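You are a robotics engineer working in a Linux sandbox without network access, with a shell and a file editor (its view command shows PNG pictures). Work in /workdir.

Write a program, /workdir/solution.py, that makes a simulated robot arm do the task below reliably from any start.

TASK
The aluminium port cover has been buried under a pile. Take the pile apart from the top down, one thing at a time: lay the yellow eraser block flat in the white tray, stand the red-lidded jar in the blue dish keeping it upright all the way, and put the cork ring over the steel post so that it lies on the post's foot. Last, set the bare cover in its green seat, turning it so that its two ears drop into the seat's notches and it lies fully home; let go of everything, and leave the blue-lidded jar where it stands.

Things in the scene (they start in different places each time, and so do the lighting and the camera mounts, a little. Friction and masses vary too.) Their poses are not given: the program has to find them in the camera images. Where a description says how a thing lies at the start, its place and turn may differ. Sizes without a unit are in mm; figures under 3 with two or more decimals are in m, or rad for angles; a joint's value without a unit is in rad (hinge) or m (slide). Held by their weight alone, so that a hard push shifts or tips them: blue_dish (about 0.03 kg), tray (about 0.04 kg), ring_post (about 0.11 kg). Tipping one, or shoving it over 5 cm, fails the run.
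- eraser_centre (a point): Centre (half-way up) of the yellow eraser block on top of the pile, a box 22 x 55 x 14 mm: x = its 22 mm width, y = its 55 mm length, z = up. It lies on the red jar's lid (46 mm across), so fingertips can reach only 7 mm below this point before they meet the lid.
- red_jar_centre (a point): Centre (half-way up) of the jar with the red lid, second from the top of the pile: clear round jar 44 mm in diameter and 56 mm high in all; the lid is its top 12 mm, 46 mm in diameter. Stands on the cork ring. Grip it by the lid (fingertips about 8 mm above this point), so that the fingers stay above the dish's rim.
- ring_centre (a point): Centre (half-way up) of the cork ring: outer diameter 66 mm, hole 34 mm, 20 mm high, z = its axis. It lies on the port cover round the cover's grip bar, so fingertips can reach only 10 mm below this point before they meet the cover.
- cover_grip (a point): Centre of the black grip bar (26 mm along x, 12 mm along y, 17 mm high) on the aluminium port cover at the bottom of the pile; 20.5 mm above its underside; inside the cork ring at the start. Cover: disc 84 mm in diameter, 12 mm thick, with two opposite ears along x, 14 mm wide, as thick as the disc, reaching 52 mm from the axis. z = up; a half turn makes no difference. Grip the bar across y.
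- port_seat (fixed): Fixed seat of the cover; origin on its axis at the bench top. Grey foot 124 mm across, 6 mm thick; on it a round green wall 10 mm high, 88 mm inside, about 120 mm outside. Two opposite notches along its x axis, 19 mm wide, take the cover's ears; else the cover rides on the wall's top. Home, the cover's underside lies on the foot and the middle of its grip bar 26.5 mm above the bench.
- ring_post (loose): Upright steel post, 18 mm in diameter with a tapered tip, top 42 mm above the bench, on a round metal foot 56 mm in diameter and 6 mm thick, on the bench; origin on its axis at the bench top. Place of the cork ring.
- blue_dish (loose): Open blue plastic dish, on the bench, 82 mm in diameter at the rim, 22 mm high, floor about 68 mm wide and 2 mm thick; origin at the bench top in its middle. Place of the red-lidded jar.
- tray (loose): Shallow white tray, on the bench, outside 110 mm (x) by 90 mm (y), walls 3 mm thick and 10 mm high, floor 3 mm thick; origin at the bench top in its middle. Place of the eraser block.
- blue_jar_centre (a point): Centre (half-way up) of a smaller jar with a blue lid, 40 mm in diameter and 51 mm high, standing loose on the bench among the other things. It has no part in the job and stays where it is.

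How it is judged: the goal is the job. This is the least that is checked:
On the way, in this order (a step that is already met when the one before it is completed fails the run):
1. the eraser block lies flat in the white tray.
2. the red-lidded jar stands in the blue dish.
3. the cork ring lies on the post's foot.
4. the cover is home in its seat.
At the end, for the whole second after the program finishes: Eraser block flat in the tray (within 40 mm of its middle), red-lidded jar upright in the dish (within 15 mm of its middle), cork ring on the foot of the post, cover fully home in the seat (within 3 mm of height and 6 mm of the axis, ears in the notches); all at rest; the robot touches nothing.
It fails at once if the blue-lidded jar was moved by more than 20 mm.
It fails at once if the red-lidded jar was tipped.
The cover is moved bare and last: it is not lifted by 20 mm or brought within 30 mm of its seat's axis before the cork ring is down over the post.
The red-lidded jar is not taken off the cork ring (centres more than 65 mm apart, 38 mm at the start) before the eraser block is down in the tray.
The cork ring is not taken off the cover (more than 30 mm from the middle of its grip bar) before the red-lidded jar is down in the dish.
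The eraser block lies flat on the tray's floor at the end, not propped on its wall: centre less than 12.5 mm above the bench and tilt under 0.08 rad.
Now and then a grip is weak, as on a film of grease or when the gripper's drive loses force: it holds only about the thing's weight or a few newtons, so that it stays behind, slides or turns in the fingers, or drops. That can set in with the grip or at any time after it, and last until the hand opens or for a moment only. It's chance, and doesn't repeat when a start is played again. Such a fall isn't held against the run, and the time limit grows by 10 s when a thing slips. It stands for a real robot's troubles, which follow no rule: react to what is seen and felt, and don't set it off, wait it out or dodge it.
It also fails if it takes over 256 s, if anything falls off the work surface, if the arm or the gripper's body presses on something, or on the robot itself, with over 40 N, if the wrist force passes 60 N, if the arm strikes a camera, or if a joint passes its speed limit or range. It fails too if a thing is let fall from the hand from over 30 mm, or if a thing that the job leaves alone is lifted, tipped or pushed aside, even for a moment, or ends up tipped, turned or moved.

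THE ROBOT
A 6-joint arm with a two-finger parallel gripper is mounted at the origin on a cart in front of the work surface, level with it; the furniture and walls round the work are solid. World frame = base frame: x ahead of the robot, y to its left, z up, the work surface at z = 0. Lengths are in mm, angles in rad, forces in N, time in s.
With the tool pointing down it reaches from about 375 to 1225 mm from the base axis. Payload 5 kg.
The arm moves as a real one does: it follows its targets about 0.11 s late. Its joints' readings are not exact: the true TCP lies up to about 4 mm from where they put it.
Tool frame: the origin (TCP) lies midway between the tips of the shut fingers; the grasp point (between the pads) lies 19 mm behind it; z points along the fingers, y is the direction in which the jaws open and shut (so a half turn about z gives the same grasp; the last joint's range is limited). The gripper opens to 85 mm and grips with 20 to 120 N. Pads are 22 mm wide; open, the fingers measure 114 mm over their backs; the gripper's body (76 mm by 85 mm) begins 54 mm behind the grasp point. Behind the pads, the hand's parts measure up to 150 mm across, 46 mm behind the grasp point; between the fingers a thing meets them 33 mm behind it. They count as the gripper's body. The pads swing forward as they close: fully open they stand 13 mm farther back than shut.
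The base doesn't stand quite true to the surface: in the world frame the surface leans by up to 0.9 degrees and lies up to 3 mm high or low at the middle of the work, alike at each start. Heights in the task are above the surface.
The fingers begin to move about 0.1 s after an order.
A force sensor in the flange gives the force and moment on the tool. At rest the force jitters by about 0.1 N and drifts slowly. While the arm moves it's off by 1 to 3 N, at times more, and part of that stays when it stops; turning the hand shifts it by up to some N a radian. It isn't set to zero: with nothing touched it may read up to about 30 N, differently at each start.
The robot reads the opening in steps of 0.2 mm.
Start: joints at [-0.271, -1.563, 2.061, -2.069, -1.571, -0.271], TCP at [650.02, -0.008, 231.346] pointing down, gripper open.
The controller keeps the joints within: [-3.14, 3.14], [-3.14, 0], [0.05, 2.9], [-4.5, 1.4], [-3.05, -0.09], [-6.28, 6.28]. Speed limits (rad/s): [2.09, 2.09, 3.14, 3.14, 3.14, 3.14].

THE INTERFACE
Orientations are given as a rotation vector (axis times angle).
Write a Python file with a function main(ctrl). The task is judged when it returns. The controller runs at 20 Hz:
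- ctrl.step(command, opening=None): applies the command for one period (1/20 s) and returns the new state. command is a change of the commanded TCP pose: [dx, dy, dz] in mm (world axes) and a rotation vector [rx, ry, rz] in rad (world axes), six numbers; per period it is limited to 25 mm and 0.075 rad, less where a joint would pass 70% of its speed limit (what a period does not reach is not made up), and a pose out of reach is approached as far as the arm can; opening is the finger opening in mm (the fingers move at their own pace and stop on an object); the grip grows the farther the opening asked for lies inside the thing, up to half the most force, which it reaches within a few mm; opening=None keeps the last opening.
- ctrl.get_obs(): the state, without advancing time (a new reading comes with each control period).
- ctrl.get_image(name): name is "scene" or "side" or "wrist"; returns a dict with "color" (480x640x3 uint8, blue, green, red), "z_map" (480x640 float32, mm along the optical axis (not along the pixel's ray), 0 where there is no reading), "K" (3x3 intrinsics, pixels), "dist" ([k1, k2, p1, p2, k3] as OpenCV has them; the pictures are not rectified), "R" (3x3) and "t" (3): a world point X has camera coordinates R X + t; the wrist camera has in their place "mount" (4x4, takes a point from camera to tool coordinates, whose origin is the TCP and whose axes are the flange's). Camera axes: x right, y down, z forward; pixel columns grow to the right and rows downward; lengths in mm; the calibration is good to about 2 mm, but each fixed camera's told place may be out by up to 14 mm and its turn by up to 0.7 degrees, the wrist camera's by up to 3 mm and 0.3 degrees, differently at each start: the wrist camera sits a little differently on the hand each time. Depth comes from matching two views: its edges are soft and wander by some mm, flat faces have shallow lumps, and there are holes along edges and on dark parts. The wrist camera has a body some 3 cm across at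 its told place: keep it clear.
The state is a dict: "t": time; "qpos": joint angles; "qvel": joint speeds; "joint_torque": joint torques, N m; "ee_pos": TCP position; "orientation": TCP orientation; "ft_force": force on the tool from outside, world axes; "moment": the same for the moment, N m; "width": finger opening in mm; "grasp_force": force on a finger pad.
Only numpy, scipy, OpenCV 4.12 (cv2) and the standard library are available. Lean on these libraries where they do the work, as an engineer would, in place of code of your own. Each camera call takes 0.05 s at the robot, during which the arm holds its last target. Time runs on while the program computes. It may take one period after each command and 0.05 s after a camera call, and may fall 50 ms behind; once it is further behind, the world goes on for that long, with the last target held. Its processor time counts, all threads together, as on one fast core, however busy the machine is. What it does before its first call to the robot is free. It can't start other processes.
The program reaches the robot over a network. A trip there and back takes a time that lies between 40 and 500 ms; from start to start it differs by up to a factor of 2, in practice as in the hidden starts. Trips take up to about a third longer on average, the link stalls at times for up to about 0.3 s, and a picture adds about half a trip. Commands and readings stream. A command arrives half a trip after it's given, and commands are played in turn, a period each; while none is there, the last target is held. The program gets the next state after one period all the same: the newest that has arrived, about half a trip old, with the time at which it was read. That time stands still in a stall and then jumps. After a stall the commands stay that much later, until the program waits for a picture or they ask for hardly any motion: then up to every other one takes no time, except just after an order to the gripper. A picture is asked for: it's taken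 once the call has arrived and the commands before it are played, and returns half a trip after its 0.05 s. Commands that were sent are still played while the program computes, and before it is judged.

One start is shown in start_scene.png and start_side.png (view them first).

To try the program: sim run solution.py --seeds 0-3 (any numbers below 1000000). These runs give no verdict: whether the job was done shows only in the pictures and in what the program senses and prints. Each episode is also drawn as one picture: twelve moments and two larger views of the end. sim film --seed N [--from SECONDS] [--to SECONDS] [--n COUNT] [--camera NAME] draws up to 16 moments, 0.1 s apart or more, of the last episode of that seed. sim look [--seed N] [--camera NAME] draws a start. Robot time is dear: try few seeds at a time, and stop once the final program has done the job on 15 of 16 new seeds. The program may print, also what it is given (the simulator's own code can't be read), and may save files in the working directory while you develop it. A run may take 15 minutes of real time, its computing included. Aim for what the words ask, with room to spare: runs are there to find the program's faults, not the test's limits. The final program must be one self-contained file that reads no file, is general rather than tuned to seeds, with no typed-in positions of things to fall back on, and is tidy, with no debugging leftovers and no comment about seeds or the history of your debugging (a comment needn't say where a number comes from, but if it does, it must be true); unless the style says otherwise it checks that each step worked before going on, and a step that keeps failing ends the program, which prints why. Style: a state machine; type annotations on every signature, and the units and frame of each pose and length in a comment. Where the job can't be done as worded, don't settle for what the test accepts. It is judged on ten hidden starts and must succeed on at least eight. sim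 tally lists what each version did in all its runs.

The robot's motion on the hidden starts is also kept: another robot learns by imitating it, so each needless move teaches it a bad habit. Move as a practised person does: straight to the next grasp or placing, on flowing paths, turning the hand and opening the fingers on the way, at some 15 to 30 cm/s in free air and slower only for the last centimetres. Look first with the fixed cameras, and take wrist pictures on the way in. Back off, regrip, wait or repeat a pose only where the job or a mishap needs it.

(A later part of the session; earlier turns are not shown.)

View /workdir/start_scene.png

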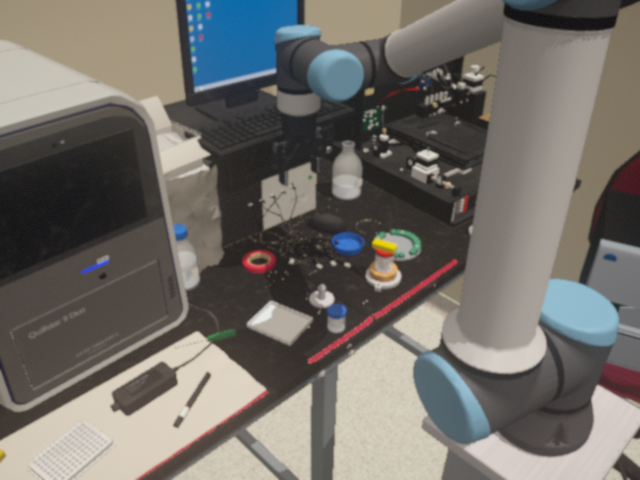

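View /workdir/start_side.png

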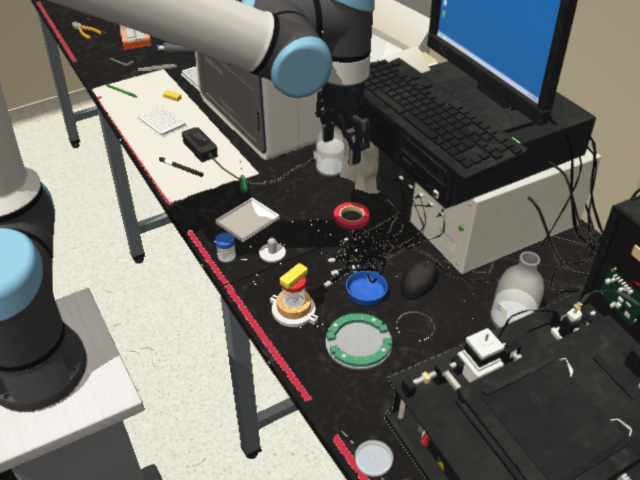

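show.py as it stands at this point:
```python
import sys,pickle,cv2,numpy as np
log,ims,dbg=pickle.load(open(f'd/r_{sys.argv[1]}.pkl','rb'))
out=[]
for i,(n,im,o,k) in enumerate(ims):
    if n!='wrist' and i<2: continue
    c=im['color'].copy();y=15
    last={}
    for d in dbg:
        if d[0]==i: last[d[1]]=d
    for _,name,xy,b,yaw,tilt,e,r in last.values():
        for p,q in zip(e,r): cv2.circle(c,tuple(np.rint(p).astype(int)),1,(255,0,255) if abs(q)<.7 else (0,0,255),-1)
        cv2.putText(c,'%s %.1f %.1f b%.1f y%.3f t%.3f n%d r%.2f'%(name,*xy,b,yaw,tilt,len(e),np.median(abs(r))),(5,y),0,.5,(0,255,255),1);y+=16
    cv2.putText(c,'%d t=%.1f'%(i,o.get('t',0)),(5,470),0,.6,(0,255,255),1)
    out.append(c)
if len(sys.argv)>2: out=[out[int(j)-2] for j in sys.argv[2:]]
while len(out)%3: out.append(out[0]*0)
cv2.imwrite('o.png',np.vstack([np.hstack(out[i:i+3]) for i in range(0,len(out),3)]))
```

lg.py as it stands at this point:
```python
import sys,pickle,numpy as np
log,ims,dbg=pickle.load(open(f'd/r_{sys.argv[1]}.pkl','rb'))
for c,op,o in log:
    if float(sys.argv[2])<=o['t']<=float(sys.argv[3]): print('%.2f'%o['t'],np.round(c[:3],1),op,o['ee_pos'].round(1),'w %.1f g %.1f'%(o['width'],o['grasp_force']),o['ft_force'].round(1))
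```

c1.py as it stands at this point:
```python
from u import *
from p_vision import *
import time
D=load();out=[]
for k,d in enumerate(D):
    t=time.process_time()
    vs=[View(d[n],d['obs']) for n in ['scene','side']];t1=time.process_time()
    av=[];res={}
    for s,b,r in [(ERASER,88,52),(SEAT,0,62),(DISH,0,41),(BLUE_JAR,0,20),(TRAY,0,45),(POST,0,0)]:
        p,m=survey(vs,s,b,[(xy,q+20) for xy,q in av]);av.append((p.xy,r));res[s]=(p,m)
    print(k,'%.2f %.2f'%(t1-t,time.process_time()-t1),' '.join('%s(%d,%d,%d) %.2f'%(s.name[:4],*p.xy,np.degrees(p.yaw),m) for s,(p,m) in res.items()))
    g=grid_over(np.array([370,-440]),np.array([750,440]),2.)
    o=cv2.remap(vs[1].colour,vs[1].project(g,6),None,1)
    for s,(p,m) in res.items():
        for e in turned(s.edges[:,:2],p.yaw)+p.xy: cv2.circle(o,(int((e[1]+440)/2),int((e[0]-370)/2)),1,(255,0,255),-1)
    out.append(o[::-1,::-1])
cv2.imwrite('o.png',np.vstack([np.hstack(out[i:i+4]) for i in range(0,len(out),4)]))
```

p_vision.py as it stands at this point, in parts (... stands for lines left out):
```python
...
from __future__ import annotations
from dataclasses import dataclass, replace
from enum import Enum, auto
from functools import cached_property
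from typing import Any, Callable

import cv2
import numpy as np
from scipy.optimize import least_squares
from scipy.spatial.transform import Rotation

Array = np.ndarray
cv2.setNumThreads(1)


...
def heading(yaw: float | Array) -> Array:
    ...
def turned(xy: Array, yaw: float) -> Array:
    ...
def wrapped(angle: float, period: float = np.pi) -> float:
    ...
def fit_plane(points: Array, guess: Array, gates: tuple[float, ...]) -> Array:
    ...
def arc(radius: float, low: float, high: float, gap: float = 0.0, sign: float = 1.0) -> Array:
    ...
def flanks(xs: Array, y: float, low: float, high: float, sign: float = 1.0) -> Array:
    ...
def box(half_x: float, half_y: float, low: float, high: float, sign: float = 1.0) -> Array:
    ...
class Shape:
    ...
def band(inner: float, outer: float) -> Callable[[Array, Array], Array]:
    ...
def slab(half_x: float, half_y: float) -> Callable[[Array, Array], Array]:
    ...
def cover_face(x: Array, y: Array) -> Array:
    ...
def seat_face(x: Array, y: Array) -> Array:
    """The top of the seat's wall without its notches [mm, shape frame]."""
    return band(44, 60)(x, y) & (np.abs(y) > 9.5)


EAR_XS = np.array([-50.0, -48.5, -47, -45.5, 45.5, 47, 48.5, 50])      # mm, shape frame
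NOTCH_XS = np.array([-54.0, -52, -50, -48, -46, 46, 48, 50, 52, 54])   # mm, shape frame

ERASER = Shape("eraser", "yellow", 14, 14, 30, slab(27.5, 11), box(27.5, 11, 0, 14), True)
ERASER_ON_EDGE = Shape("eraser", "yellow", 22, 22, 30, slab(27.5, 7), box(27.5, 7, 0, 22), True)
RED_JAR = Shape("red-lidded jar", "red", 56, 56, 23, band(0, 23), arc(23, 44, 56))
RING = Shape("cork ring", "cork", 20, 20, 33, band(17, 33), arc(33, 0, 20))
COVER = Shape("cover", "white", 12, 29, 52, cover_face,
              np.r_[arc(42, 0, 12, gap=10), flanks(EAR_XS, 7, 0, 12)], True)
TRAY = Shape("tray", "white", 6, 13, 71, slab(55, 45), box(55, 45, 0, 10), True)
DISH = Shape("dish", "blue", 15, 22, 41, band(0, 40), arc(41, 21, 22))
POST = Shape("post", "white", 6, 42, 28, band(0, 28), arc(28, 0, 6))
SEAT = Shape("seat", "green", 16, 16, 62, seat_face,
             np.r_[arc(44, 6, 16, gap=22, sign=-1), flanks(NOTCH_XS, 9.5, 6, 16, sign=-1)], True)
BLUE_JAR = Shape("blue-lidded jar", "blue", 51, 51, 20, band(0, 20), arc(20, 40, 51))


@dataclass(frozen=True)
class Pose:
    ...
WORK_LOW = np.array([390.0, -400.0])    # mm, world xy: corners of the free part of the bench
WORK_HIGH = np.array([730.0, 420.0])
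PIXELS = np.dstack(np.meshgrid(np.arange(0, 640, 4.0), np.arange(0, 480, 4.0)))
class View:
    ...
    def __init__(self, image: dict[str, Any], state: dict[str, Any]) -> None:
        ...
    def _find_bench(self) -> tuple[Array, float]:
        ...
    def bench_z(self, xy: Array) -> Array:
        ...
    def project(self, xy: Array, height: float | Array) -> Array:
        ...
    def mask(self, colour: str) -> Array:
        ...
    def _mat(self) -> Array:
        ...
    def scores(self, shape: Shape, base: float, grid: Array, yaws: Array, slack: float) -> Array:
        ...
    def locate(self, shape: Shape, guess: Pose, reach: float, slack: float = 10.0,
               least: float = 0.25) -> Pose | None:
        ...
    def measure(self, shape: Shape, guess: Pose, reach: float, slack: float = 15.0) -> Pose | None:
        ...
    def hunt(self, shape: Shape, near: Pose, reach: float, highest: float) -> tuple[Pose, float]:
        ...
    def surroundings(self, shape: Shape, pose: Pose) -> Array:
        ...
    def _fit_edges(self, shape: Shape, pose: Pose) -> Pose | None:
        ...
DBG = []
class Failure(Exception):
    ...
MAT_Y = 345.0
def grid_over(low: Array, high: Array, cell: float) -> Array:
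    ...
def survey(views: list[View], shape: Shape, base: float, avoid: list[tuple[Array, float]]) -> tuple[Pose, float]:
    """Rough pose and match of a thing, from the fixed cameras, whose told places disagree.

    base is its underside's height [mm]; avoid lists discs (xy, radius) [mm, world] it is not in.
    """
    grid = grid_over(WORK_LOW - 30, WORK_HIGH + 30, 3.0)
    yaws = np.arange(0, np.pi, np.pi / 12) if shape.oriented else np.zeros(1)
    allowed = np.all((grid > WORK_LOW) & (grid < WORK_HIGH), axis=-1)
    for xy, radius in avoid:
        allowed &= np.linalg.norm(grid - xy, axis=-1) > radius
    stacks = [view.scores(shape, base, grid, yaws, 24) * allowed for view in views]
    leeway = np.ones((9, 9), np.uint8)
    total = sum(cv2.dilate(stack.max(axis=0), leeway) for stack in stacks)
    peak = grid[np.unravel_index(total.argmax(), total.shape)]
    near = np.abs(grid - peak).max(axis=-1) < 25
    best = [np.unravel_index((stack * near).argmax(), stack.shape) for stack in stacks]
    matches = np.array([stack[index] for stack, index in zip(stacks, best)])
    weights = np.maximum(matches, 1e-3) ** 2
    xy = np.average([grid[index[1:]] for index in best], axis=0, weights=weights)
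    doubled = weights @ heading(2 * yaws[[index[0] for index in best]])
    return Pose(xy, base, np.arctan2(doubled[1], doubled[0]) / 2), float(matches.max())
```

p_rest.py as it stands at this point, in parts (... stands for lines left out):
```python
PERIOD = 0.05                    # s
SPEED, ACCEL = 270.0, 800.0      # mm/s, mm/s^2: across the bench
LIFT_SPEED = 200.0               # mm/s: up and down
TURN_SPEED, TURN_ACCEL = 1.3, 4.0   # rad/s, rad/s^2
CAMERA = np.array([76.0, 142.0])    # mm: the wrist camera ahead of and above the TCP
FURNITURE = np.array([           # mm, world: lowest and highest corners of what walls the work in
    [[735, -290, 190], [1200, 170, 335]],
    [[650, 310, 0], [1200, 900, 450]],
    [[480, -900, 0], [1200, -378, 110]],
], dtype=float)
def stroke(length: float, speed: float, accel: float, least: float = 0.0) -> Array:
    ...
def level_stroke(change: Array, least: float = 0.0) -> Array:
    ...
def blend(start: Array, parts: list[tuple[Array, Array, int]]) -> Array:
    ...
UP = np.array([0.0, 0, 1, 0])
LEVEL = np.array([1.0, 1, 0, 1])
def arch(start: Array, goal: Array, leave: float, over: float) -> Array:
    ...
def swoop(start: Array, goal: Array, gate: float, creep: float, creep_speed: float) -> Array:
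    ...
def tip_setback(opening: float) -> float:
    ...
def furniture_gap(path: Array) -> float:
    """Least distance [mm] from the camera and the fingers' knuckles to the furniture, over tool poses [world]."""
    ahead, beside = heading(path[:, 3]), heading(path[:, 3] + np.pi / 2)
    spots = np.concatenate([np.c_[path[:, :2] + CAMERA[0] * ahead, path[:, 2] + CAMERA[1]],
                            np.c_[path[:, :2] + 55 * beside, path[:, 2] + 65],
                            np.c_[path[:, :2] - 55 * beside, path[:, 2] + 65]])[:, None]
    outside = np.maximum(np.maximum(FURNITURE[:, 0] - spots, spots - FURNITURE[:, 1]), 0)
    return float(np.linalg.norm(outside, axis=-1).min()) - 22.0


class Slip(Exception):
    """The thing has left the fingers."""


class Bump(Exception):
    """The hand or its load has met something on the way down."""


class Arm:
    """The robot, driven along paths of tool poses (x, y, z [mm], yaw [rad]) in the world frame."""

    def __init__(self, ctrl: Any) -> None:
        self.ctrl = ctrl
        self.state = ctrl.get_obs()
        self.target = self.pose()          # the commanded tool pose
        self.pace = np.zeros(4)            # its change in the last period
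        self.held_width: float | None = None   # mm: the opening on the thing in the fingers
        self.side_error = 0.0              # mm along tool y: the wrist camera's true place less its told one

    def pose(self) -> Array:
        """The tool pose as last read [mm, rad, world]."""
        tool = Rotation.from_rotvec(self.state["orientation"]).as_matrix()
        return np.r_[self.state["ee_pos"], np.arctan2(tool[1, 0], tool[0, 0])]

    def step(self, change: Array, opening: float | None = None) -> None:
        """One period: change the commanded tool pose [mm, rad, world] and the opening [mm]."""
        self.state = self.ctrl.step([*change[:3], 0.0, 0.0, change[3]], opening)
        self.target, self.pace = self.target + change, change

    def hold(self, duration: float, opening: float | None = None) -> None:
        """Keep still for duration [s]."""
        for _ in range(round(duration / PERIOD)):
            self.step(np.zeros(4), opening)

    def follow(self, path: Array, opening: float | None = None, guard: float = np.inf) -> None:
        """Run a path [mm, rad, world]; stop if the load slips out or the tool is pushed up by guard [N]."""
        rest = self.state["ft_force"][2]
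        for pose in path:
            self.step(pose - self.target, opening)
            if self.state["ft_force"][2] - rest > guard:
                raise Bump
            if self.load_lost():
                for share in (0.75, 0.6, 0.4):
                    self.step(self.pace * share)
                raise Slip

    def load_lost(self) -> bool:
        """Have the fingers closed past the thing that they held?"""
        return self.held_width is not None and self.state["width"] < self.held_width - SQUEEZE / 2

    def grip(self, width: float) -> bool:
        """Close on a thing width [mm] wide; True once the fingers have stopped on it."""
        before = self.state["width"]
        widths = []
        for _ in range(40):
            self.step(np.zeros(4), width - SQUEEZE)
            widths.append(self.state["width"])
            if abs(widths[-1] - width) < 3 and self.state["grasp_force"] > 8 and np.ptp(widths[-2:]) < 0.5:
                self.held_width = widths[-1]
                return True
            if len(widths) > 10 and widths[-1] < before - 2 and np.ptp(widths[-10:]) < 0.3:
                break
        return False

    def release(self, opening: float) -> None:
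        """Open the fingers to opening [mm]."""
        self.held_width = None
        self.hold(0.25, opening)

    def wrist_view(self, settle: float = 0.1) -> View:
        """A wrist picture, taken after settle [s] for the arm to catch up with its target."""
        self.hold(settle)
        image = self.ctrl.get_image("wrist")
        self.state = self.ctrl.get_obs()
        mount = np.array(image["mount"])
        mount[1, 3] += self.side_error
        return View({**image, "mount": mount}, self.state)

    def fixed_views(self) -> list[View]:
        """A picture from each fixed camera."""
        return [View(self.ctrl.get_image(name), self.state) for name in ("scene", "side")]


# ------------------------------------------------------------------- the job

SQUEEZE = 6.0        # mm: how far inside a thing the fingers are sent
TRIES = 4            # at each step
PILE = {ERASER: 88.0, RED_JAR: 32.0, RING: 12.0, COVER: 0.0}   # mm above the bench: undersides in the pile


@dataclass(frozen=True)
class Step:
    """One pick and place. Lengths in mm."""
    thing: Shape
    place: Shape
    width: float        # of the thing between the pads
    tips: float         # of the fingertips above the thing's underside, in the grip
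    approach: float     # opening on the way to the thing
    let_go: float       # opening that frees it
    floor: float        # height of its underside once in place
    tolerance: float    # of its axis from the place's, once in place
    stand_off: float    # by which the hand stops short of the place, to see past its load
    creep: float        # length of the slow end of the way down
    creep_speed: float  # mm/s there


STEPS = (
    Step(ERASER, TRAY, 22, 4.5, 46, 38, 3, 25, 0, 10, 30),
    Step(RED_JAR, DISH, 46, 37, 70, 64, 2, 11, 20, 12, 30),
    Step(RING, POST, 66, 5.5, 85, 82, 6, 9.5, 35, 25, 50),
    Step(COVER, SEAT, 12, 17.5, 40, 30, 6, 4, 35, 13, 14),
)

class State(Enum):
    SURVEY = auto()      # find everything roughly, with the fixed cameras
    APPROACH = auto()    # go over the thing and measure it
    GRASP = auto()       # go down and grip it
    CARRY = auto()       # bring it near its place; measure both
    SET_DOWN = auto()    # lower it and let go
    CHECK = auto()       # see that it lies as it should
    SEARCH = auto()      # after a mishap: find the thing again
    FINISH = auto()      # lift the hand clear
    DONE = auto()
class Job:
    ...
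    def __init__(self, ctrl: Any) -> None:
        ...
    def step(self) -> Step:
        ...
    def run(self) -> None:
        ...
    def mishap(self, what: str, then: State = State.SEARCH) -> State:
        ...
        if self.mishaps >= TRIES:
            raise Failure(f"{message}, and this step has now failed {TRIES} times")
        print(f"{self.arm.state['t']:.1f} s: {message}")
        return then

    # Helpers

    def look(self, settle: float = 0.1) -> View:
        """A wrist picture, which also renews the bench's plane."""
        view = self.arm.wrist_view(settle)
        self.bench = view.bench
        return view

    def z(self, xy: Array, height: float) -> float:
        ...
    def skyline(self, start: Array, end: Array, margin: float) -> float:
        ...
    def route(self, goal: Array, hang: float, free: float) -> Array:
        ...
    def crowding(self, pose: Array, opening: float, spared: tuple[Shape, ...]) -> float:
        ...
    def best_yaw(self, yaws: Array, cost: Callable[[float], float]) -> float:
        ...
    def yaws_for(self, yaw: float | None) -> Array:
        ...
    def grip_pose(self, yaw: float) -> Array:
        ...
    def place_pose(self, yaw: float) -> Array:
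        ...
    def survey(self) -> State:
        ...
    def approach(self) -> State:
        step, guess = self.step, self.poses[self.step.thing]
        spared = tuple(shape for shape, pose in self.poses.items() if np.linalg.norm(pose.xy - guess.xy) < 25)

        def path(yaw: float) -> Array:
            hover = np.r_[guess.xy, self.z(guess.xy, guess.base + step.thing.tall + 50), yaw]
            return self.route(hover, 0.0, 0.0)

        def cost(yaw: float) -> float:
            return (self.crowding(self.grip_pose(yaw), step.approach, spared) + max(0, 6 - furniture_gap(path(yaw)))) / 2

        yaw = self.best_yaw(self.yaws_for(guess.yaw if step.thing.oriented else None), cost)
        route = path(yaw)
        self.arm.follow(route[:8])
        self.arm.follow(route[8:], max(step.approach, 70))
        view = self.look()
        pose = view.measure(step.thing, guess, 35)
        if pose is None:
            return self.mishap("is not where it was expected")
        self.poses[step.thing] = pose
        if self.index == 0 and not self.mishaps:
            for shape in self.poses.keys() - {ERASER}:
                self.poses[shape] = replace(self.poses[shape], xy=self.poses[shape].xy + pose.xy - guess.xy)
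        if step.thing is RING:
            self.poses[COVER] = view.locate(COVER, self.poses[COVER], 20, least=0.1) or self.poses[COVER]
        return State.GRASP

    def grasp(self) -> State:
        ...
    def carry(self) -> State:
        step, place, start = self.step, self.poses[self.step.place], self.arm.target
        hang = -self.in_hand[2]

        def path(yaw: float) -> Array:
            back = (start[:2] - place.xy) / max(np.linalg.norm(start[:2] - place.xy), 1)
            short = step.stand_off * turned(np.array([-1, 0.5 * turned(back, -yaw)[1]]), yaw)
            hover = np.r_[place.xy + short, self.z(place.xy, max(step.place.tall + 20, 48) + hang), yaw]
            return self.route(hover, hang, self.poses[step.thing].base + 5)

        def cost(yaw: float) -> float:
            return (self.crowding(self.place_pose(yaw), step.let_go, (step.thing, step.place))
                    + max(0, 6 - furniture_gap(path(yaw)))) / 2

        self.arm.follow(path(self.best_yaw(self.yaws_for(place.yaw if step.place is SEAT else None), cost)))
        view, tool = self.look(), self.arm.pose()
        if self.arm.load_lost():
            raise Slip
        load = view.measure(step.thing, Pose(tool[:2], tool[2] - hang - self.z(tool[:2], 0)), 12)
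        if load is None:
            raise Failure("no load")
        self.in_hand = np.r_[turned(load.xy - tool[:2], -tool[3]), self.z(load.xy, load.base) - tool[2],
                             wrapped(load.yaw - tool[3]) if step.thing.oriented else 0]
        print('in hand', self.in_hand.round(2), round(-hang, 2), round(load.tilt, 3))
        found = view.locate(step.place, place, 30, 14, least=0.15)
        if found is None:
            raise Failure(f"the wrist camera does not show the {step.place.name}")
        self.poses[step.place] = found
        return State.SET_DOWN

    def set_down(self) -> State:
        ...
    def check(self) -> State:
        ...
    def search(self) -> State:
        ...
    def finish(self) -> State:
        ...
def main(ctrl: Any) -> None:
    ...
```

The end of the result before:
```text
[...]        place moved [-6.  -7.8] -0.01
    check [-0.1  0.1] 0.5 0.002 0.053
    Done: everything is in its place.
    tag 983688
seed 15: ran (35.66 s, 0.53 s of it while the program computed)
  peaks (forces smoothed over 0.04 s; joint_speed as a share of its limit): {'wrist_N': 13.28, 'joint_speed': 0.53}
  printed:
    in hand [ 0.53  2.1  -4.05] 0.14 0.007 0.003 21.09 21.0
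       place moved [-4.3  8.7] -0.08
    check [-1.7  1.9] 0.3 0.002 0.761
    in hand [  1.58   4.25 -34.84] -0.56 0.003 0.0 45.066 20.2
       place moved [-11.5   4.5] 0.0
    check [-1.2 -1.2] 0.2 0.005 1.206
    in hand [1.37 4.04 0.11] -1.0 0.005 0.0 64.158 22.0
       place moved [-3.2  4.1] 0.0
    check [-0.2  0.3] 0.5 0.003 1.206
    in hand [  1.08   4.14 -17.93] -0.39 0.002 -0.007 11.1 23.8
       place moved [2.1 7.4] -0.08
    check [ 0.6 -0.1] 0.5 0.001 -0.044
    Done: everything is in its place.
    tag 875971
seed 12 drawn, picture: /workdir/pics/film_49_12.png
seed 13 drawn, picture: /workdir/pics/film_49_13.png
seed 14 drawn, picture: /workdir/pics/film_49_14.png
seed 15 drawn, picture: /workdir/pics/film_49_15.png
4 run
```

```bash
cd /workdir; python3 show.py 983688 11 12 13; cp o.png a.png; python3 show.py 044891 9 12 13; cp o.png b.png;python3 show.py 875971 11 12 13; python3 -c "
import cv2,numpy as np
cv2.imwrite('o.png',np.vstack([cv2.imread(f) for f in ['a.png','b.png','o.png']]))"; python3 lg.py 439060 1.8 3.2
```

View /workdir/o.png

```text
1.84 [ -7.8 -10.5  -4.9] 70 [639.5 -14.2 231.3] w 85.5 g 0.0 [ 6.  17.6 -3.7]
1.89 [ -7.8 -10.5  -7.9] 70 [633.6 -22.5 231.4] w 85.5 g 0.0 [ 5.2 18.3 -4.2]
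2.02 [ -7.8 -10.5  -9.7] 70 [614.1 -48.9 231.4] w 84.8 g 0.0 [ 5.6 16.8 -3.9]
2.06 [ -7.7 -10.4 -10. ] 70 [608.9 -55.9 231.4] w 81.0 g 0.0 [ 6.2 16.7 -3.9]
2.11 [ -7.   -9.4 -10. ] 70 [601.2 -66.4 231.4] w 74.4 g 0.0 [ 7.1 17.3 -4.6]
2.16 [ -5.6  -7.6 -10. ] 70 [593.4 -76.9 231.4] w 70.2 g 0.0 [ 6.2 16.2 -4.1]
2.22 [-3.9 -5.3 -9.7] 70 [584.4 -89.2 231.3] w 69.9 g 0.0 [ 6.  16.7 -4.5]
2.27 [-2.2 -3.  -7.9] 70 [576.7 -99.8 230.5] w 69.9 g 0.0 [ 5.4 17.3 -3.3]
2.32 [-0.9 -1.2 -4.9] 70 [ 569.  -110.4  228. ] w 69.9 g 0.0 [ 4.7 15.4 -3. ]
2.32 [-0.1 -0.1 -2. ] 70 [ 569.  -110.4  228. ] w 69.9 g 0.0 [ 4.7 15.4 -3. ]
2.37 [ 0.   0.  -0.2] 70 [ 561.3 -121.   223.1] w 69.9 g 0.0 [ 5.2 15.5 -3.4]
2.42 [0. 0. 0.] None [ 553.6 -131.5  215.8] w 69.9 g 0.0 [ 5.4 14.9 -4.3]
2.52 [0. 0. 0.] None [ 540.4 -148.   200.6] w 69.9 g 0.0 [ 4.2 14.8 -4.4]
3.11 [ 0.1 -0.2 -0.2] 46 [ 517.3 -179.4  152. ] w 69.9 g 0.0 [ 5.3 16.1 -4.1]
3.14 [ 0.9 -1.2 -1.7] 46 [ 517.3 -179.4  152. ] w 69.9 g 0.0 [ 5.4 15.9 -3.6]
3.19 [ 1.6 -2.3 -4.1] 46 [ 517.3 -179.4  152. ] w 69.9 g 0.0 [ 5.3 15.8 -3.7]
```

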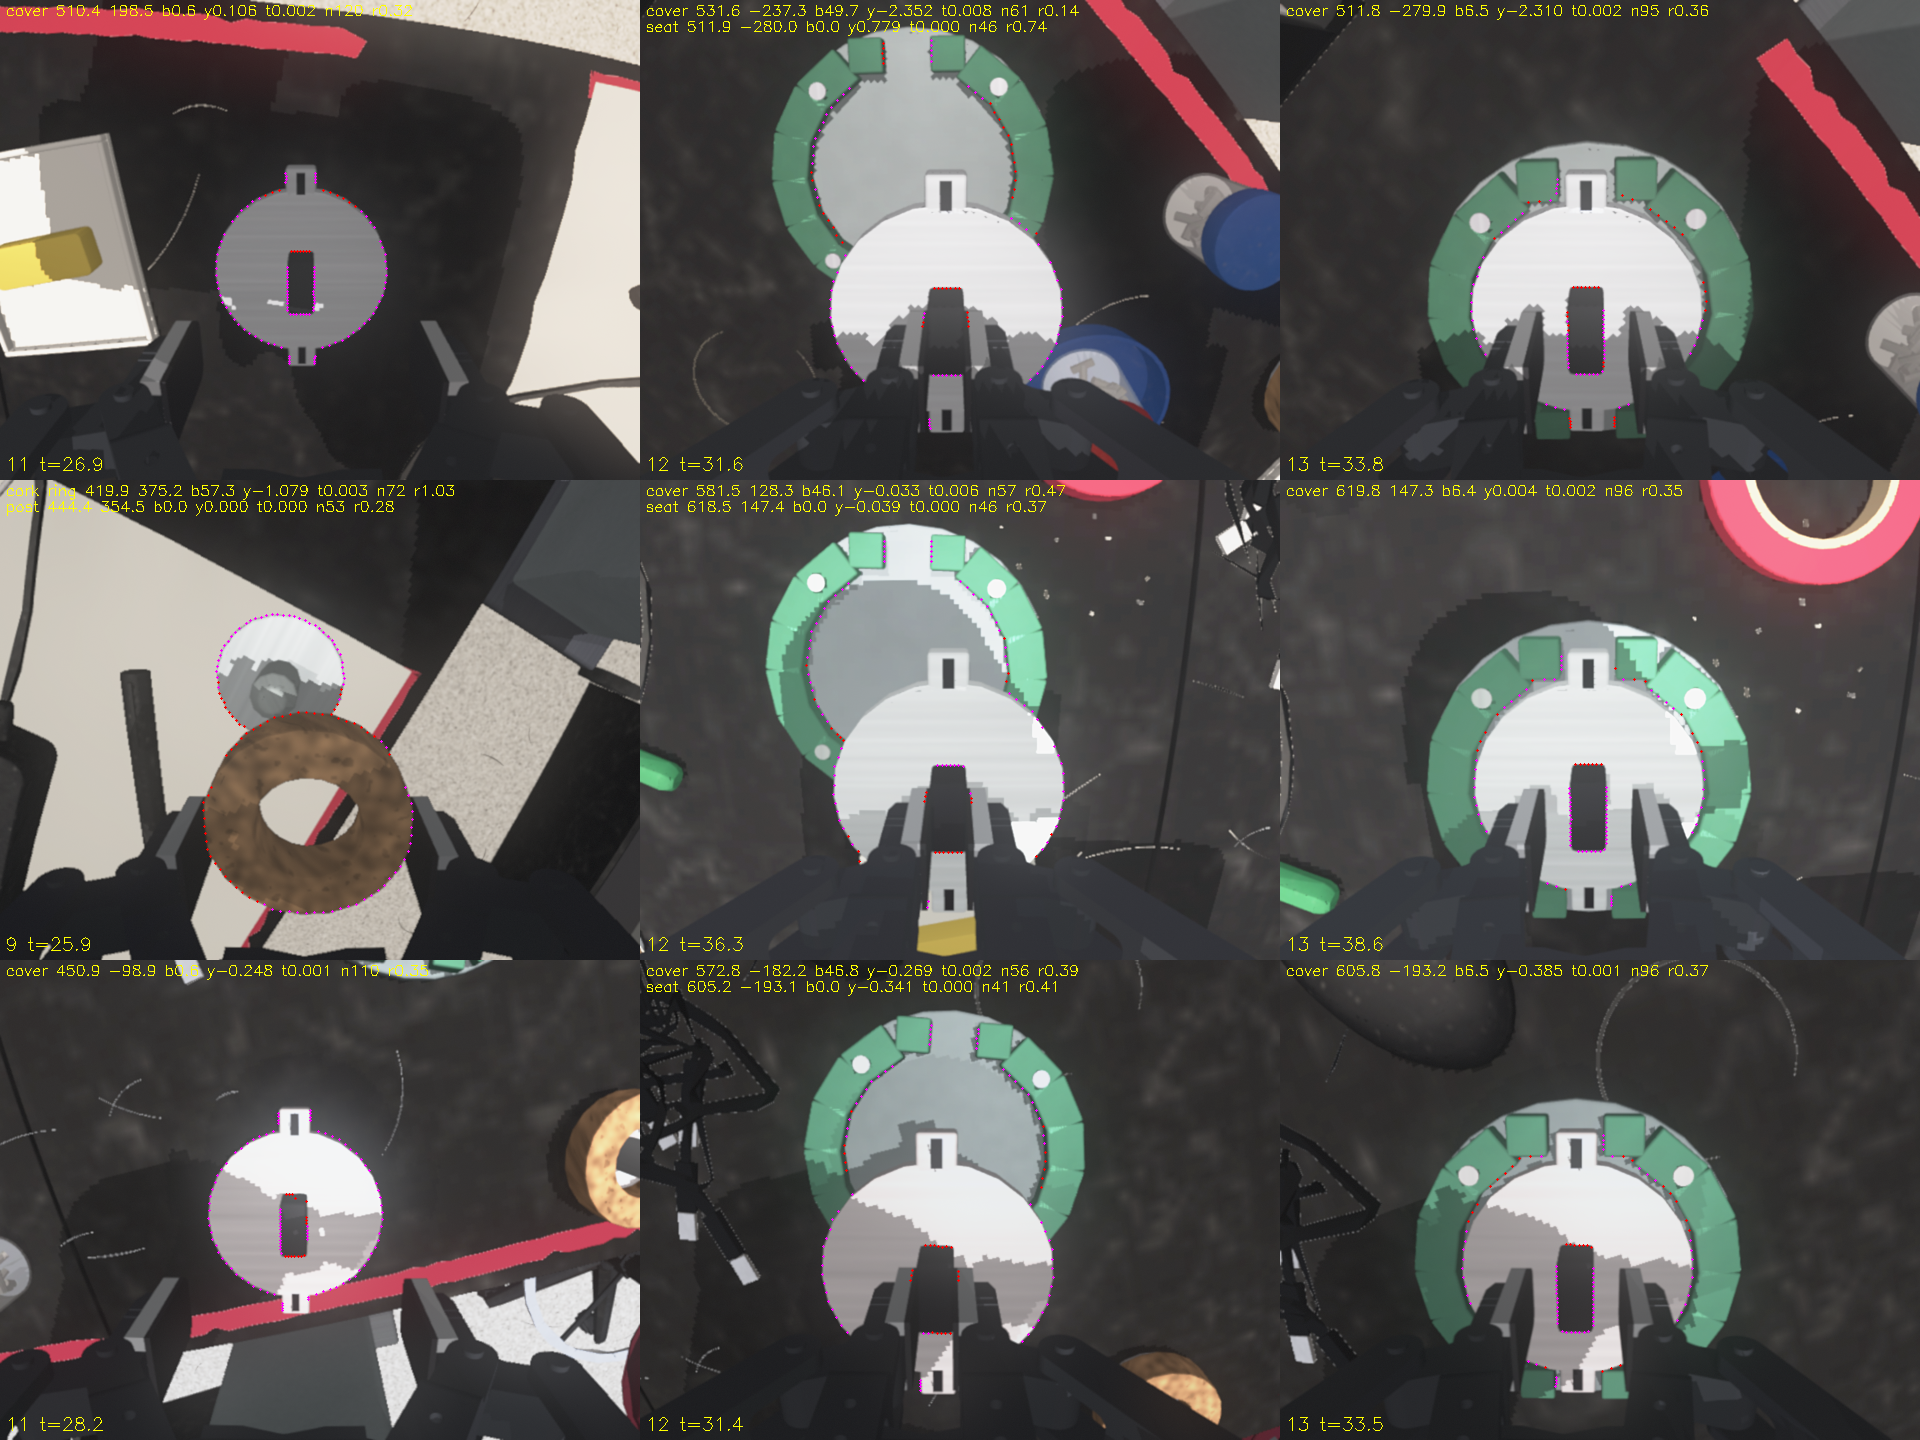

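```bash
cd /workdir; python3 - <<'E'
s=open('p_vision.py').read()
s=s.replace("arc(44, 6, 16, gap=22","arc(44.6, 6, 16, gap=22")
s=s.replace("stacks = [view.scores(shape, base, grid, yaws, 24) * allowed for view in views]","stacks = [gaussian_filter(view.scores(shape, base, grid, yaws, 24), (0, 1.3, 1.3)) * allowed for view in views]")
s=s.replace("from scipy.optimize","from scipy.ndimage import gaussian_filter\nfrom scipy.optimize")
open('p_vision.py','w').write(s)
s=open('p_rest.py').read()
s=s.replace("self.arm.side_error -= self","self.arm.side_error += self")
s=s.replace("settle: float = 0.1","settle: float = 0.2").replace("self.look(0.15)","self.look()")
s=s.replace("Step(ERASER, TRAY, 22, 4.5","Step(ERASER, TRAY, 22, 5.2").replace("65.2,","65,").replace("9 < force < 42","9 < force < 46")
s=s.replace("""        hang = -self.in_hand[2]

        def path(yaw: float) -> Array:
            back = (start[:2] - place.xy) / max(np.linalg.norm(start[:2] - place.xy), 1)
""","""        hang = -self.in_hand[2]
        back = (start[:2] - place.xy) / max(np.linalg.norm(start[:2] - place.xy), 1)

        def path(yaw: float) -> Array:
""")
s=s.replace("""            return (self.crowding(self.place_pose(yaw), step.let_go, (step.thing, step.place))
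                    + max(0, 6 - furniture_gap(path(yaw)))) / 2""","""            overshoot = step.stand_off * max(0.0, heading(yaw) @ back)
            return (self.crowding(self.place_pose(yaw), step.let_go, (step.thing, step.place))
                    + max(0, 6 - furniture_gap(path(yaw)))) / 2 + overshoot / 18""")
open('p_rest.py','w').write(s)
E
python3 c1.py | cut -c1-170 | sed -n '1,3p;13,16p';cat p_vision.py p_rest.py p_dbg.py > dev.py; sim run dev.py --seeds 0-7 | grep -v drawn
```

```text
0 0.02 0.29 eras(469,237,7) 0.96 seat(625,212,-15) 0.88 dish(456,99,0) 0.80 blue(622,-206,0) 0.87 tray(554,-294,-21) 0.92 post(425,0,0) 0.87
1 0.02 0.29 eras(498,157,45) 0.97 seat(452,-90,29) 0.90 dish(654,174,0) 0.78 blue(487,-238,0) 0.85 tray(628,-87,89) 0.83 post(428,305,0) 0.85
2 0.02 0.29 eras(614,-148,1) 0.95 seat(454,70,59) 0.88 dish(493,-137,0) 0.86 blue(472,282,0) 0.87 tray(540,-296,15) 1.06 post(655,213,0) 0.87
12 0.02 0.29 eras(515,-179,7) 0.93 seat(439,297,-15) 0.89 dish(622,200,0) 0.79 blue(445,-89,0) 0.89 tray(554,-25,-15) 0.98 post(613,-210,0) 0.85
13 0.02 0.29 eras(439,-98,68) 0.95 seat(594,-192,-15) 0.93 dish(618,156,0) 0.79 blue(447,69,0) 0.86 tray(455,291,29) 0.96 post(433,-268,0) 0.84
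14 0.02 0.28 eras(498,197,-75) 0.95 seat(508,-270,45) 0.93 dish(533,-133,0) 0.85 blue(423,-160,0) 0.88 tray(508,75,14) 1.00 post(429,-26,0) 0.86
15 0.02 0.28 eras(463,-163,-75) 1.00 seat(609,150,0) 0.92 dish(571,-325,0) 0.81 blue(564,-205,0) 0.87 tray(459,137,0) 1.04 post(435,356,0) 0.84
seed 0: ran (38.4 s, 0.55 s of it while the program computed)
  peaks (forces smoothed over 0.04 s; joint_speed as a share of its limit): {'wrist_N': 16.88, 'joint_speed': 0.43}
  printed:
    in hand [-0.08 -1.44 -5.23] -0.32 0.01 0.006 21.09 20.6
       place moved [ -0.4 -11.3] -0.08
    check [-0.3  1.6] 0.4 0.008 1.124
    in hand [  1.07  -0.18 -34.8 ] -0.47 0.007 0.0 45.066 20.4
       place moved [-7.6 -4.3] 0.0
    check [-1.5 -0.7] 0.3 0.001 0.657
    in hand [ 2.65 -0.55 -5.42] -6.39 0.017 0.0 63.93600000000001 9.5
       place moved [-2.7 -5.5] 0.0
    check [-0.6  0.2] 0.5 0.002 0.657
    in hand [  0.29   0.21 -17.91] -0.42 0.012 -0.002 11.322000000000001 24.1
       place moved [ 7.  -1.9] -0.11
    check [-0.5  0.2] 0.5 0.002 0.04
    Done: everything is in its place.
    tag 562186
seed 1: ran (33.87 s, 0.6 s of it while the program computed)
  peaks (forces smoothed over 0.04 s; joint_speed as a share of its limit): {'wrist_N': 15.59, 'joint_speed': 0.45}
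  printed:
    in hand [ 0.12  1.59 -5.14] -0.22 0.009 -0.003 21.09 21.6
       place moved [4.2 4.2] 0.03
    check [-1.1 -1.2] 0.6 0.008 -0.763
    in hand [  1.02  -0.   -34.65] -0.33 0.006 0.0 45.066 20.6
       place moved [-5.8  4.6] 0.0
    check [-0.1 -0.1] 0.5 0.007 -0.477
    in hand [ 1.43 -0.46 -0.07] -1.07 0.01 0.0 64.158 32.4
       place moved [-1.6  0. ] 0.0
    check [-0.1  0. ] 0.5 0.001 0.046
    in hand [-1.000e-02 -6.000e-02 -2.414e+01] -4.79 0.036 -0.001 11.1 21.6
       place moved [ 0.9 -1.4] -0.12
    check [0.9 1. ] 0.6 0.0 -0.045
    Done: everything is in its place.
    tag 996113
seed 2: ran (36.34 s, 0.53 s of it while the program computed)
  peaks (forces smoothed over 0.04 s; joint_speed as a share of its limit): {'wrist_N': 9.72, 'joint_speed': 0.52}
  printed:
    in hand [ 0.28 -0.88 -4.99] -0.07 0.003 -0.003 21.09 22.4
       place moved [-1.9  0.1] 0.16
    check [-0.9  0.8] 0.6 0.002 1.317
    in hand [ 6.500e-01 -3.000e-02 -3.462e+01] -0.31 0.004 0.0 45.066 20.9
       place moved [-8.2  2.8] 0.0
    check [ 0.3 -0.1] 0.6 0.003 1.469
    in hand [ 0.99 -0.16  0.52] -0.5 0.002 0.0 63.93600000000001 17.0
       place moved [0.2 0.9] 0.0
    check [-0.1 -0. ] 0.7 0.004 1.469
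    in hand [  0.68  -0.16 -17.64] -0.16 0.001 -0.01 11.322000000000001 25.2
       place moved [7.3 3.7] -0.01
    check [-0.5 -0. ] 0.5 0.001 0.02
    Done: everything is in its place.
    tag 574827
seed 3: ran (34.58 s, 0.63 s of it while the program computed)
  peaks (forces smoothed over 0.04 s; joint_speed as a share of its limit): {'wrist_N': 7.61, 'joint_speed': 0.52}
  printed:
    in hand [ 0.46 -0.48 -5.35] -0.43 0.006 0.002 21.09 20.1
       place moved [5.3 0.2] -1.49
    check [0.2 0.9] 0.4 0.002 0.525
    in hand [  0.53  -0.18 -35.  ] -0.68 0.004 0.0 45.066 20.2
       place moved [-11.9  -1.9] 0.0
    check [-0.6  0.6] 0.2 0.003 0.594
    in hand [ 2.34 -0.7   0.12] -0.86 0.002 0.0 63.93600000000001 14.7
       place moved [-3.1  0.8] 0.0
    check [-0.2 -0.1] 0.4 0.001 0.594
    in hand [  0.82   0.53 -18.02] -0.54 0.017 0.012 11.1 23.8
       place moved [0. 0.] -0.11
    check [-0.5  0.4] 0.5 0.0 -0.019
    Done: everything is in its place.
    tag 180191
seed 4: ran (33.81 s, 0.58 s of it while the program computed)
  peaks (forces smoothed over 0.04 s; joint_speed as a share of its limit): {'wrist_N': 15.63, 'joint_speed': 0.43}
  printed:
    in hand [ 0.56 -0.51 -5.49] -0.57 0.003 0.005 21.09 22.7
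       place moved [ 6.8 -0.7] 0.03
    check [0.9 0.1] 0.4 0.006 -0.531
    in hand [  1.96  -0.04 -35.22] -0.88 0.004 0.0 45.066 21.0
       place moved [-4.2  1.8] 0.0
    check [-0.5  0. ] -0.0 0.002 -0.244
    in hand [ 3.08 -0.1  -0.57] -1.54 0.003 0.0 64.38000000000001 37.1
       place moved [ 5.4 -2.1] 0.0
    check [-0.  0.] 0.4 0.003 0.017
    in hand [ -0.03   0.28 -18.14] -0.65 0.012 0.008 11.322000000000001 25.6
       place moved [ 6.9 -1.1] -0.02
    check [ 1.6 -0.6] 0.4 0.002 0.043
    Done: everything is in its place.
    tag 204879
seed 5: ran (35.91 s, 0.57 s of it while the program computed)
  peaks (forces smoothed over 0.04 s; joint_speed as a share of its limit): {'wrist_N': 16.35, 'joint_speed': 0.5}
  printed:
    in hand [ 0.47 -1.38 -5.24] -0.31 0.007 0.007 21.09 22.5
       place moved [1.4 5.5] -0.05
    check [-1.6  0.2] 0.5 0.006 0.901
    in hand [  1.03   0.14 -34.76] -0.45 0.004 0.0 45.066 21.0
       place moved [-6.2  3.2] 0.0
    check [-0.6 -0.2] 0.2 0.003 1.371
    in hand [ 1.61 -0.   -3.96] -4.97 0.011 0.0 63.93600000000001 14.6
       place moved [-4.   3.2] 0.0
    check [-0.  -0.1] 0.5 0.004 1.371
    in hand [ -0.17   0.33 -17.89] -0.4 0.003 -0.0 11.322000000000001 25.5
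       place moved [3. 7.] -0.02
    check [ 1.2 -0.3] 0.4 0.0 -0.015
    Done: everything is in its place.
    tag 522085
seed 6: ran (37.64 s, 0.57 s of it while the program computed)
  peaks (forces smoothed over 0.04 s; joint_speed as a share of its limit): {'wrist_N': 13.99, 'joint_speed': 0.49}
  printed:
    in hand [ 0.3  -1.34 -4.93] -0.04 0.006 0.004 21.09 20.1
       place moved [-5.  -1.7] -0.05
    check [1.2 0.8] 0.5 0.003 1.477
    in hand [ 3.800e-01  1.000e-02 -3.467e+01] -0.35 0.005 0.0 45.066 20.2
       place moved [-11.5   2.6] 0.0
    check [0.3 0.2] 0.5 0.007 -1.2
    in hand [ 1.89 -0.01 -0.  ] -1.02 0.002 0.0 64.158 31.7
       place moved [-4.9 -1.9] 0.0
    check [-0.3  0.8] 0.6 0.003 -1.2
    in hand [  0.84   0.02 -17.68] -0.19 0.002 -0.004 11.1 23.9
       place moved [0.9 1.5] 0.0
    check [-1.2 -0.1] 0.6 0.001 0.041
    Done: everything is in its place.
    tag 643696
seed 7: ran (42.93 s, 0.76 s of it while the program computed)
  peaks (forces smoothed over 0.04 s; joint_speed as a share of its limit): {'wrist_N': 21.25, 'joint_speed': 0.48}
  printed:
    in hand [ 0.11  0.25 -5.35] -0.44 0.007 0.006 21.09 20.9
       place moved [-3.6 -1.2] -0.05
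    check [1.1 1.1] 0.4 0.001 0.883
    in hand [ -1.03   0.06 -34.82] -0.53 0.002 0.0 45.066 20.5
       place moved [-7.4  2.2] 0.0
    check [0.4 0.3] 0.3 0.003 0.835
    in hand [ 2.43 -0.61 -0.4 ] -1.38 0.005 0.0 64.158 32.6
       place moved [-0.1 -1.8] 0.0
    check [-0.6  0.2] 0.5 0.002 1.097
    32.3 s: the cover was not gripped
    search 12 Pose(xy=array([508.73995147,  -9.05441026]), base=np.float64(0.0), yaw=np.float64(-0.35345151649229345), tilt=0.0) 1.1358110904693604
    check [  27.7 -196.1] -5.5 0.001 -0.357
    in hand [  0.22   0.04 -18.01] -0.51 0.003 0.011 11.322000000000001 24.3
       place moved [1.4 2.9] -0.09
    check [ 1.2 -0.2] 0.5 0.0 0.007
    Done: everything is in its place.
    tag 464608
8 run
```

```bash
cd /workdir; cat > gl.py <<'E'
import sys,pickle,numpy as np
log,ims,dbg=pickle.load(open(f'd/r_{sys.argv[1]}.pkl','rb'))
op0=float(sys.argv[2]);i=[k for k,(c,op,o) in enumerate(log) if op is not None and abs(op-op0)<.01][0]
for c,op,o in log[i+6:i+int(sys.argv[3])]: print('%.2f'%o['t'],op and round(op,1),o['ee_pos'].round(1),'w %.1f g %.1f'%(o['width'],o['grasp_force']),o['ft_force'].round(1))
E
python3 gl.py 562186 63.7 48; echo; python3 gl.py 522085 63.7 40 | awk 'NR%2'; echo; python3 gl.py 464608 10.7 50|awk 'NR%2'; echo;python3 gl.py 996113 10.7 70|awk 'NR%2'
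```

```text
22.10 63.7 [480.1 234.7  14.7] w 85.0 g 0.0 [  2.6  11.7 -20.2]
22.15 63.7 [480.1 234.7  13.8] w 85.0 g 0.0 [  2.6  12.1 -21. ]
22.15 63.7 [480.1 234.7  13.8] w 85.0 g 0.0 [  2.6  12.1 -21. ]
22.15 63.7 [480.1 234.7  13.8] w 85.0 g 0.0 [  2.6  12.1 -21. ]
22.37 63.7 [480.2 234.8  12.9] w 77.3 g 0.0 [  2.8  12.5 -20.5]
22.42 63.7 [480.2 234.8  12.9] w 70.6 g 0.0 [  2.7  12.2 -20.5]
22.44 63.7 [480.2 234.8  12.9] w 67.0 g 2.5 [  2.7  11.3 -18. ]
22.48 63.7 [480.7 234.8  13.3] w 64.6 g 36.6 [-1.2 11.3 -2.9]
22.53 63.7 [480.9 234.9  13.4] w 64.4 g 33.3 [-1.  11.3 -4.1]
22.58 None [480.9 234.9  13.5] w 64.4 g 32.7 [-1.  11.2 -4.3]
22.67 None [480.9 234.9  13.5] w 64.4 g 32.6 [-1.3 11.  -4.4]
22.72 None [480.9 234.9  13.5] w 64.4 g 32.6 [-1.  11.1 -4.3]
22.77 None [480.9 234.9  13.5] w 64.4 g 32.6 [-1.  11.1 -4.7]
22.82 None [480.9 234.9  13.5] w 64.4 g 32.6 [-1.  11.5 -4.7]
22.88 None [480.9 234.9  13.5] w 64.4 g 32.6 [-1.1 11.3 -4.4]
22.88 None [480.9 234.9  13.5] w 64.4 g 32.6 [-1.  11.2 -4.6]
22.88 None [480.9 234.9  13.5] w 64.4 g 32.6 [-1.  11.2 -4.6]
22.92 None [480.9 234.9  13.5] w 64.4 g 32.6 [-0.9 11.1 -4.5]
22.97 None [480.9 234.9  13.5] w 64.4 g 32.6 [-0.6 11.1 -5.6]
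23.02 None [480.8 234.9  13.6] w 64.4 g 32.5 [  4.4  12.8 -16.9]
23.17 None [479.8 234.7  21. ] w 64.2 g 32.5 [  1.9  12.7 -23.5]
23.18 None [479.8 234.6  23. ] w 64.2 g 32.5 [  1.4  12.6 -23.5]
23.23 None [479.8 234.3  30.3] w 63.9 g 8.9 [  2.6  13.  -22.2]
23.28 None [479.6 233.1  38.8] w 63.9 g 9.6 [  2.5  12.3 -22.1]
23.35 None [478.4 228.6  50.8] w 63.9 g 9.5 [  3.4  14.3 -21.2]
23.40 None [476.7 222.4  59.3] w 63.9 g 9.5 [  3.5  14.  -20.3]
23.45 None [474.1 213.6  66.1] w 63.9 g 9.5 [  2.4  13.9 -19.8]
23.52 None [469.8 199.   71.8] w 63.9 g 9.5 [  3.   14.2 -20.4]
23.57 None [466.2 187.7  73.7] w 63.9 g 9.5 [  2.9   8.6 -20.9]
23.62 None [463.6 179.9  74.4] w 63.9 g 9.5 [  2.9  13.6 -21.5]
23.67 None [461.  171.1  74.8] w 63.9 g 9.5 [  1.3  14.3 -21.5]
23.72 None [457.6 160.2  74.9] w 63.9 g 9.5 [  2.5  13.2 -20.3]
23.76 None [454.5 150.2  74.9] w 63.9 g 9.5 [  2.8  13.4 -20.5]
23.80 None [451.3 139.8  74.8] w 63.9 g 9.5 [  3.7  13.2 -21.9]
23.85 None [447.4 127.2  74.8] w 63.9 g 9.5 [  3.6  13.1 -20.6]
23.90 None [443.5 114.4  74.8] w 63.9 g 9.5 [  3.3  12.9 -21.7]
23.91 None [442.8 112.3  74.8] w 63.9 g 9.5 [  3.3  11.9 -21.4]
23.96 None [438.9  99.5  74.8] w 63.9 g 9.5 [  4.4  12.1 -21.8]
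24.01 None [435.   86.7  74.8] w 63.9 g 9.5 [  2.5  12.7 -21.3]
24.05 None [431.7  76.   74.8] w 63.9 g 9.5 [  1.8  13.4 -22.3]
24.06 None [431.   73.8  74.8] w 63.9 g 9.5 [  2.   12.7 -22.5]
24.06 None [431.   73.8  74.8] w 63.9 g 9.5 [  2.   12.7 -22.5]

19.89 63.7 [ 576.8 -172.6   10.1] w 85.0 g 0.0 [  1.1 -17.2  -3. ]
19.98 63.7 [ 576.8 -172.6    9.6] w 85.0 g 0.0 [  1.4 -17.4  -2.6]
20.07 63.7 [ 576.8 -172.6    9.5] w 75.0 g 0.0 [  1.4 -17.3  -2.6]
20.21 63.7 [ 577.3 -172.9   10.1] w 64.4 g 37.2 [ -2.2 -14.7  13.6]
20.29 None [ 577.3 -172.9   10.1] w 64.4 g 36.2 [ -2.3 -14.8  13.1]
20.41 None [ 577.3 -172.9   10.1] w 64.4 g 36.2 [ -2.3 -14.8  13. ]
20.49 None [ 577.3 -172.9   10.1] w 64.4 g 36.2 [ -2.1 -15.   13.1]
20.59 None [ 577.3 -172.9   10.2] w 64.4 g 36.2 [ -0.1 -15.9   8.8]
20.68 None [ 576.8 -172.6   11.3] w 64.4 g 36.2 [  1.1 -17.4  -4.5]
20.81 None [ 576.5 -172.3   23.8] w 64.4 g 36.2 [  0.3 -17.4  -5.5]
20.88 None [ 576.5 -171.6   35.3] w 64.4 g 36.2 [  2.3 -19.1  -3.4]
20.98 None [ 575.5 -166.3   50.7] w 64.4 g 36.2 [  1.6 -16.8  -0.7]
21.07 None [ 572.9 -156.1   57.2] w 64.4 g 36.2 [  2.1 -19.9  -2.3]
21.21 None [ 565.6 -128.4   58.9] w 64.4 g 36.2 [  2.6 -17.9  -2.3]
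21.27 None [ 561.3 -112.2   59. ] w 63.9 g 15.1 [  2.2 -17.6  -1.7]
21.38 None [555.1 -89.   58.9] w 63.9 g 14.5 [  2.7 -15.   -2.2]
21.90 None [548.  -62.7  58.9] w 63.9 g 14.6 [  1.9 -17.5  -3.3]

30.48 38.7 [508.7  -9.   23.4] w 40.0 g 0.0 [  3.5 -12.    2.1]
30.54 38.7 [508.7  -9.   21.4] w 40.0 g 0.0 [  3.8 -12.    1.2]
30.64 38.7 [508.7  -9.   19.4] w 40.0 g 0.0 [  3.4 -11.9   1.4]
30.74 38.7 [508.7  -9.   18.8] w 40.0 g 0.0 [  3.2 -11.6   1.7]
30.84 38.7 [508.7  -9.   18.7] w 26.6 g 0.0 [  3.2 -12.    1.4]
30.97 38.7 [508.7  -9.1  18.7] w 38.6 g 0.0 [  3.1 -12.    1.4]
31.07 36.7 [508.7  -9.1  18.7] w 38.6 g 0.0 [  3.2 -11.7   1.4]
31.12 36.7 [508.7  -9.1  18.7] w 38.6 g 0.0 [  3.2 -11.9   1.5]
31.23 36.7 [508.7  -9.1  18.7] w 38.6 g 0.0 [  3.2 -11.9   1.4]
31.25 36.7 [508.7  -9.1  18.7] w 38.6 g 0.0 [  3.3 -11.9   1.4]
31.33 36.7 [508.7  -9.1  18.7] w 38.6 g 0.0 [  3.3 -12.    1.6]
31.56 36.7 [508.7  -9.1  18.7] w 37.5 g 0.0 [  3.4 -12.    1.5]
31.65 36.7 [508.7  -9.1  18.7] w 36.6 g 0.0 [  3.3 -11.9   1.5]
31.75 34.7 [508.7  -9.   18.7] w 36.6 g 0.0 [  3.2 -11.9   1.4]
31.83 34.7 [508.7  -9.1  18.7] w 36.6 g 0.0 [  3.2 -11.9   1.5]
31.93 34.7 [508.7  -9.1  18.7] w 36.6 g 0.0 [  3.3 -11.9   1.4]
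32.07 34.7 [508.7  -9.1  18.7] w 36.6 g 0.0 [  3.1 -11.8   1.6]
32.13 34.7 [508.7  -9.   18.7] w 36.6 g 0.0 [  3.3 -11.8   1.6]
32.23 34.7 [508.7  -9.1  18.7] w 35.1 g 0.0 [  3.2 -11.9   1.4]
32.33 70 [508.7  -9.1  18.7] w 34.6 g 0.0 [  3.2 -12.    1.5]
32.43 70 [508.7  -9.1  18.7] w 34.6 g 0.0 [  3.1 -11.8   1.4]
32.57 70 [508.7  -9.1  18.7] w 34.6 g 0.0 [  3.  -11.9   1.6]

27.07 10.7 [ 611.3 -150.2   17.8] w 40.0 g 0.0 [ 3.3 -6.9 -5.1]
27.20 10.7 [ 611.3 -150.2   16.8] w 37.5 g 0.0 [ 3.3 -7.5 -5.2]
27.29 10.7 [ 611.4 -150.2   16.7] w 24.2 g 0.0 [ 3.3 -7.3 -5.3]
27.38 10.7 [ 611.4 -150.2   16.7] w 11.5 g 14.6 [ 0.  -5.8  3.5]
27.46 None [ 611.4 -150.3   16.7] w 11.3 g 24.9 [ 2.6 -7.2 -3.3]
27.56 None [ 611.4 -150.3   16.7] w 11.3 g 24.9 [ 2.9 -7.  -3.4]
27.68 None [ 611.4 -150.3   16.7] w 11.3 g 24.9 [ 2.5 -7.1 -3.3]
27.80 None [ 611.4 -150.3   16.7] w 11.3 g 24.9 [ 2.8 -6.9 -3.6]
27.89 None [ 611.3 -150.2   17. ] w 11.3 g 24.6 [ 3.3 -7.1 -7.6]
27.98 None [ 611.  -150.1   20.2] w 11.3 g 24.6 [ 3.3 -7.2 -9.1]
28.10 None [ 610.  -148.9   34.7] w 11.3 g 24.6 [ 4.4 -7.  -7.6]
28.20 None [ 605.  -143.    52.9] w 11.3 g 24.6 [ 4.3 -7.8 -7.6]
28.30 None [ 593.3 -129.7   71.4] w 11.3 g 24.6 [ 4.3 -8.6 -7.2]
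28.36 None [ 585.6 -120.9   79.4] w 11.3 g 24.6 [ 4.7 -8.7 -6.5]
28.48 None [567.  -99.8  88.7] w 11.3 g 24.6 [ 4.4 -7.8 -5.8]
28.60 None [546.8 -77.2  90.2] w 11.3 g 24.6 [ 3.7 -9.2 -6.7]
28.69 None [530.8 -59.2  90.3] w 11.3 g 24.6 [ 3.5 -8.  -7.1]
28.79 None [513.4 -39.6  90.3] w 11.3 g 24.6 [ 4.  -7.5 -6.2]
28.88 None [497.5 -21.7  90.3] w 11.3 g 24.6 [ 4.6 -9.  -5.3]
28.93 None [490.3 -13.5  90.3] w 11.3 g 24.6 [ 2.7 -8.2 -6.1]
29.02 None [473.2   5.9  89.9] w 11.3 g 24.6 [ 3.9 -8.  -6.1]
29.71 None [446.   36.1  65.4] w 11.1 g 21.6 [ 3.8 -8.3 -6.3]
29.82 None [446.   36.1  65.4] w 11.1 g 21.6 [ 3.7 -8.4 -6.4]
29.94 None [446.   36.1  65.4] w 11.1 g 21.6 [ 3.6 -8.3 -6.3]
30.03 None [446.   36.1  65.4] w 11.1 g 21.6 [ 3.6 -8.3 -6.5]
30.13 None [446.3  37.5  64.6] w 11.1 g 21.6 [ 3.6 -9.2 -6.4]
30.19 None [446.9  41.1  62.7] w 11.1 g 21.6 [ 2.6 -9.5 -6.5]
30.32 None [448.9  56.8  53.9] w 11.1 g 21.6 [ 4.  -8.1 -7.1]
30.40 None [449.8  66.8  47.8] w 11.1 g 21.6 [ 4.3 -7.  -7.9]
30.50 None [450.3  72.   43.7] w 11.1 g 21.6 [ 4.1 -8.  -7. ]
30.61 None [450.5  73.   41.8] w 11.1 g 21.6 [ 3.6 -8.6 -6.4]
30.74 None [450.6  73.1  39.9] w 11.1 g 21.6 [ 3.2 -8.4 -6.8]
```

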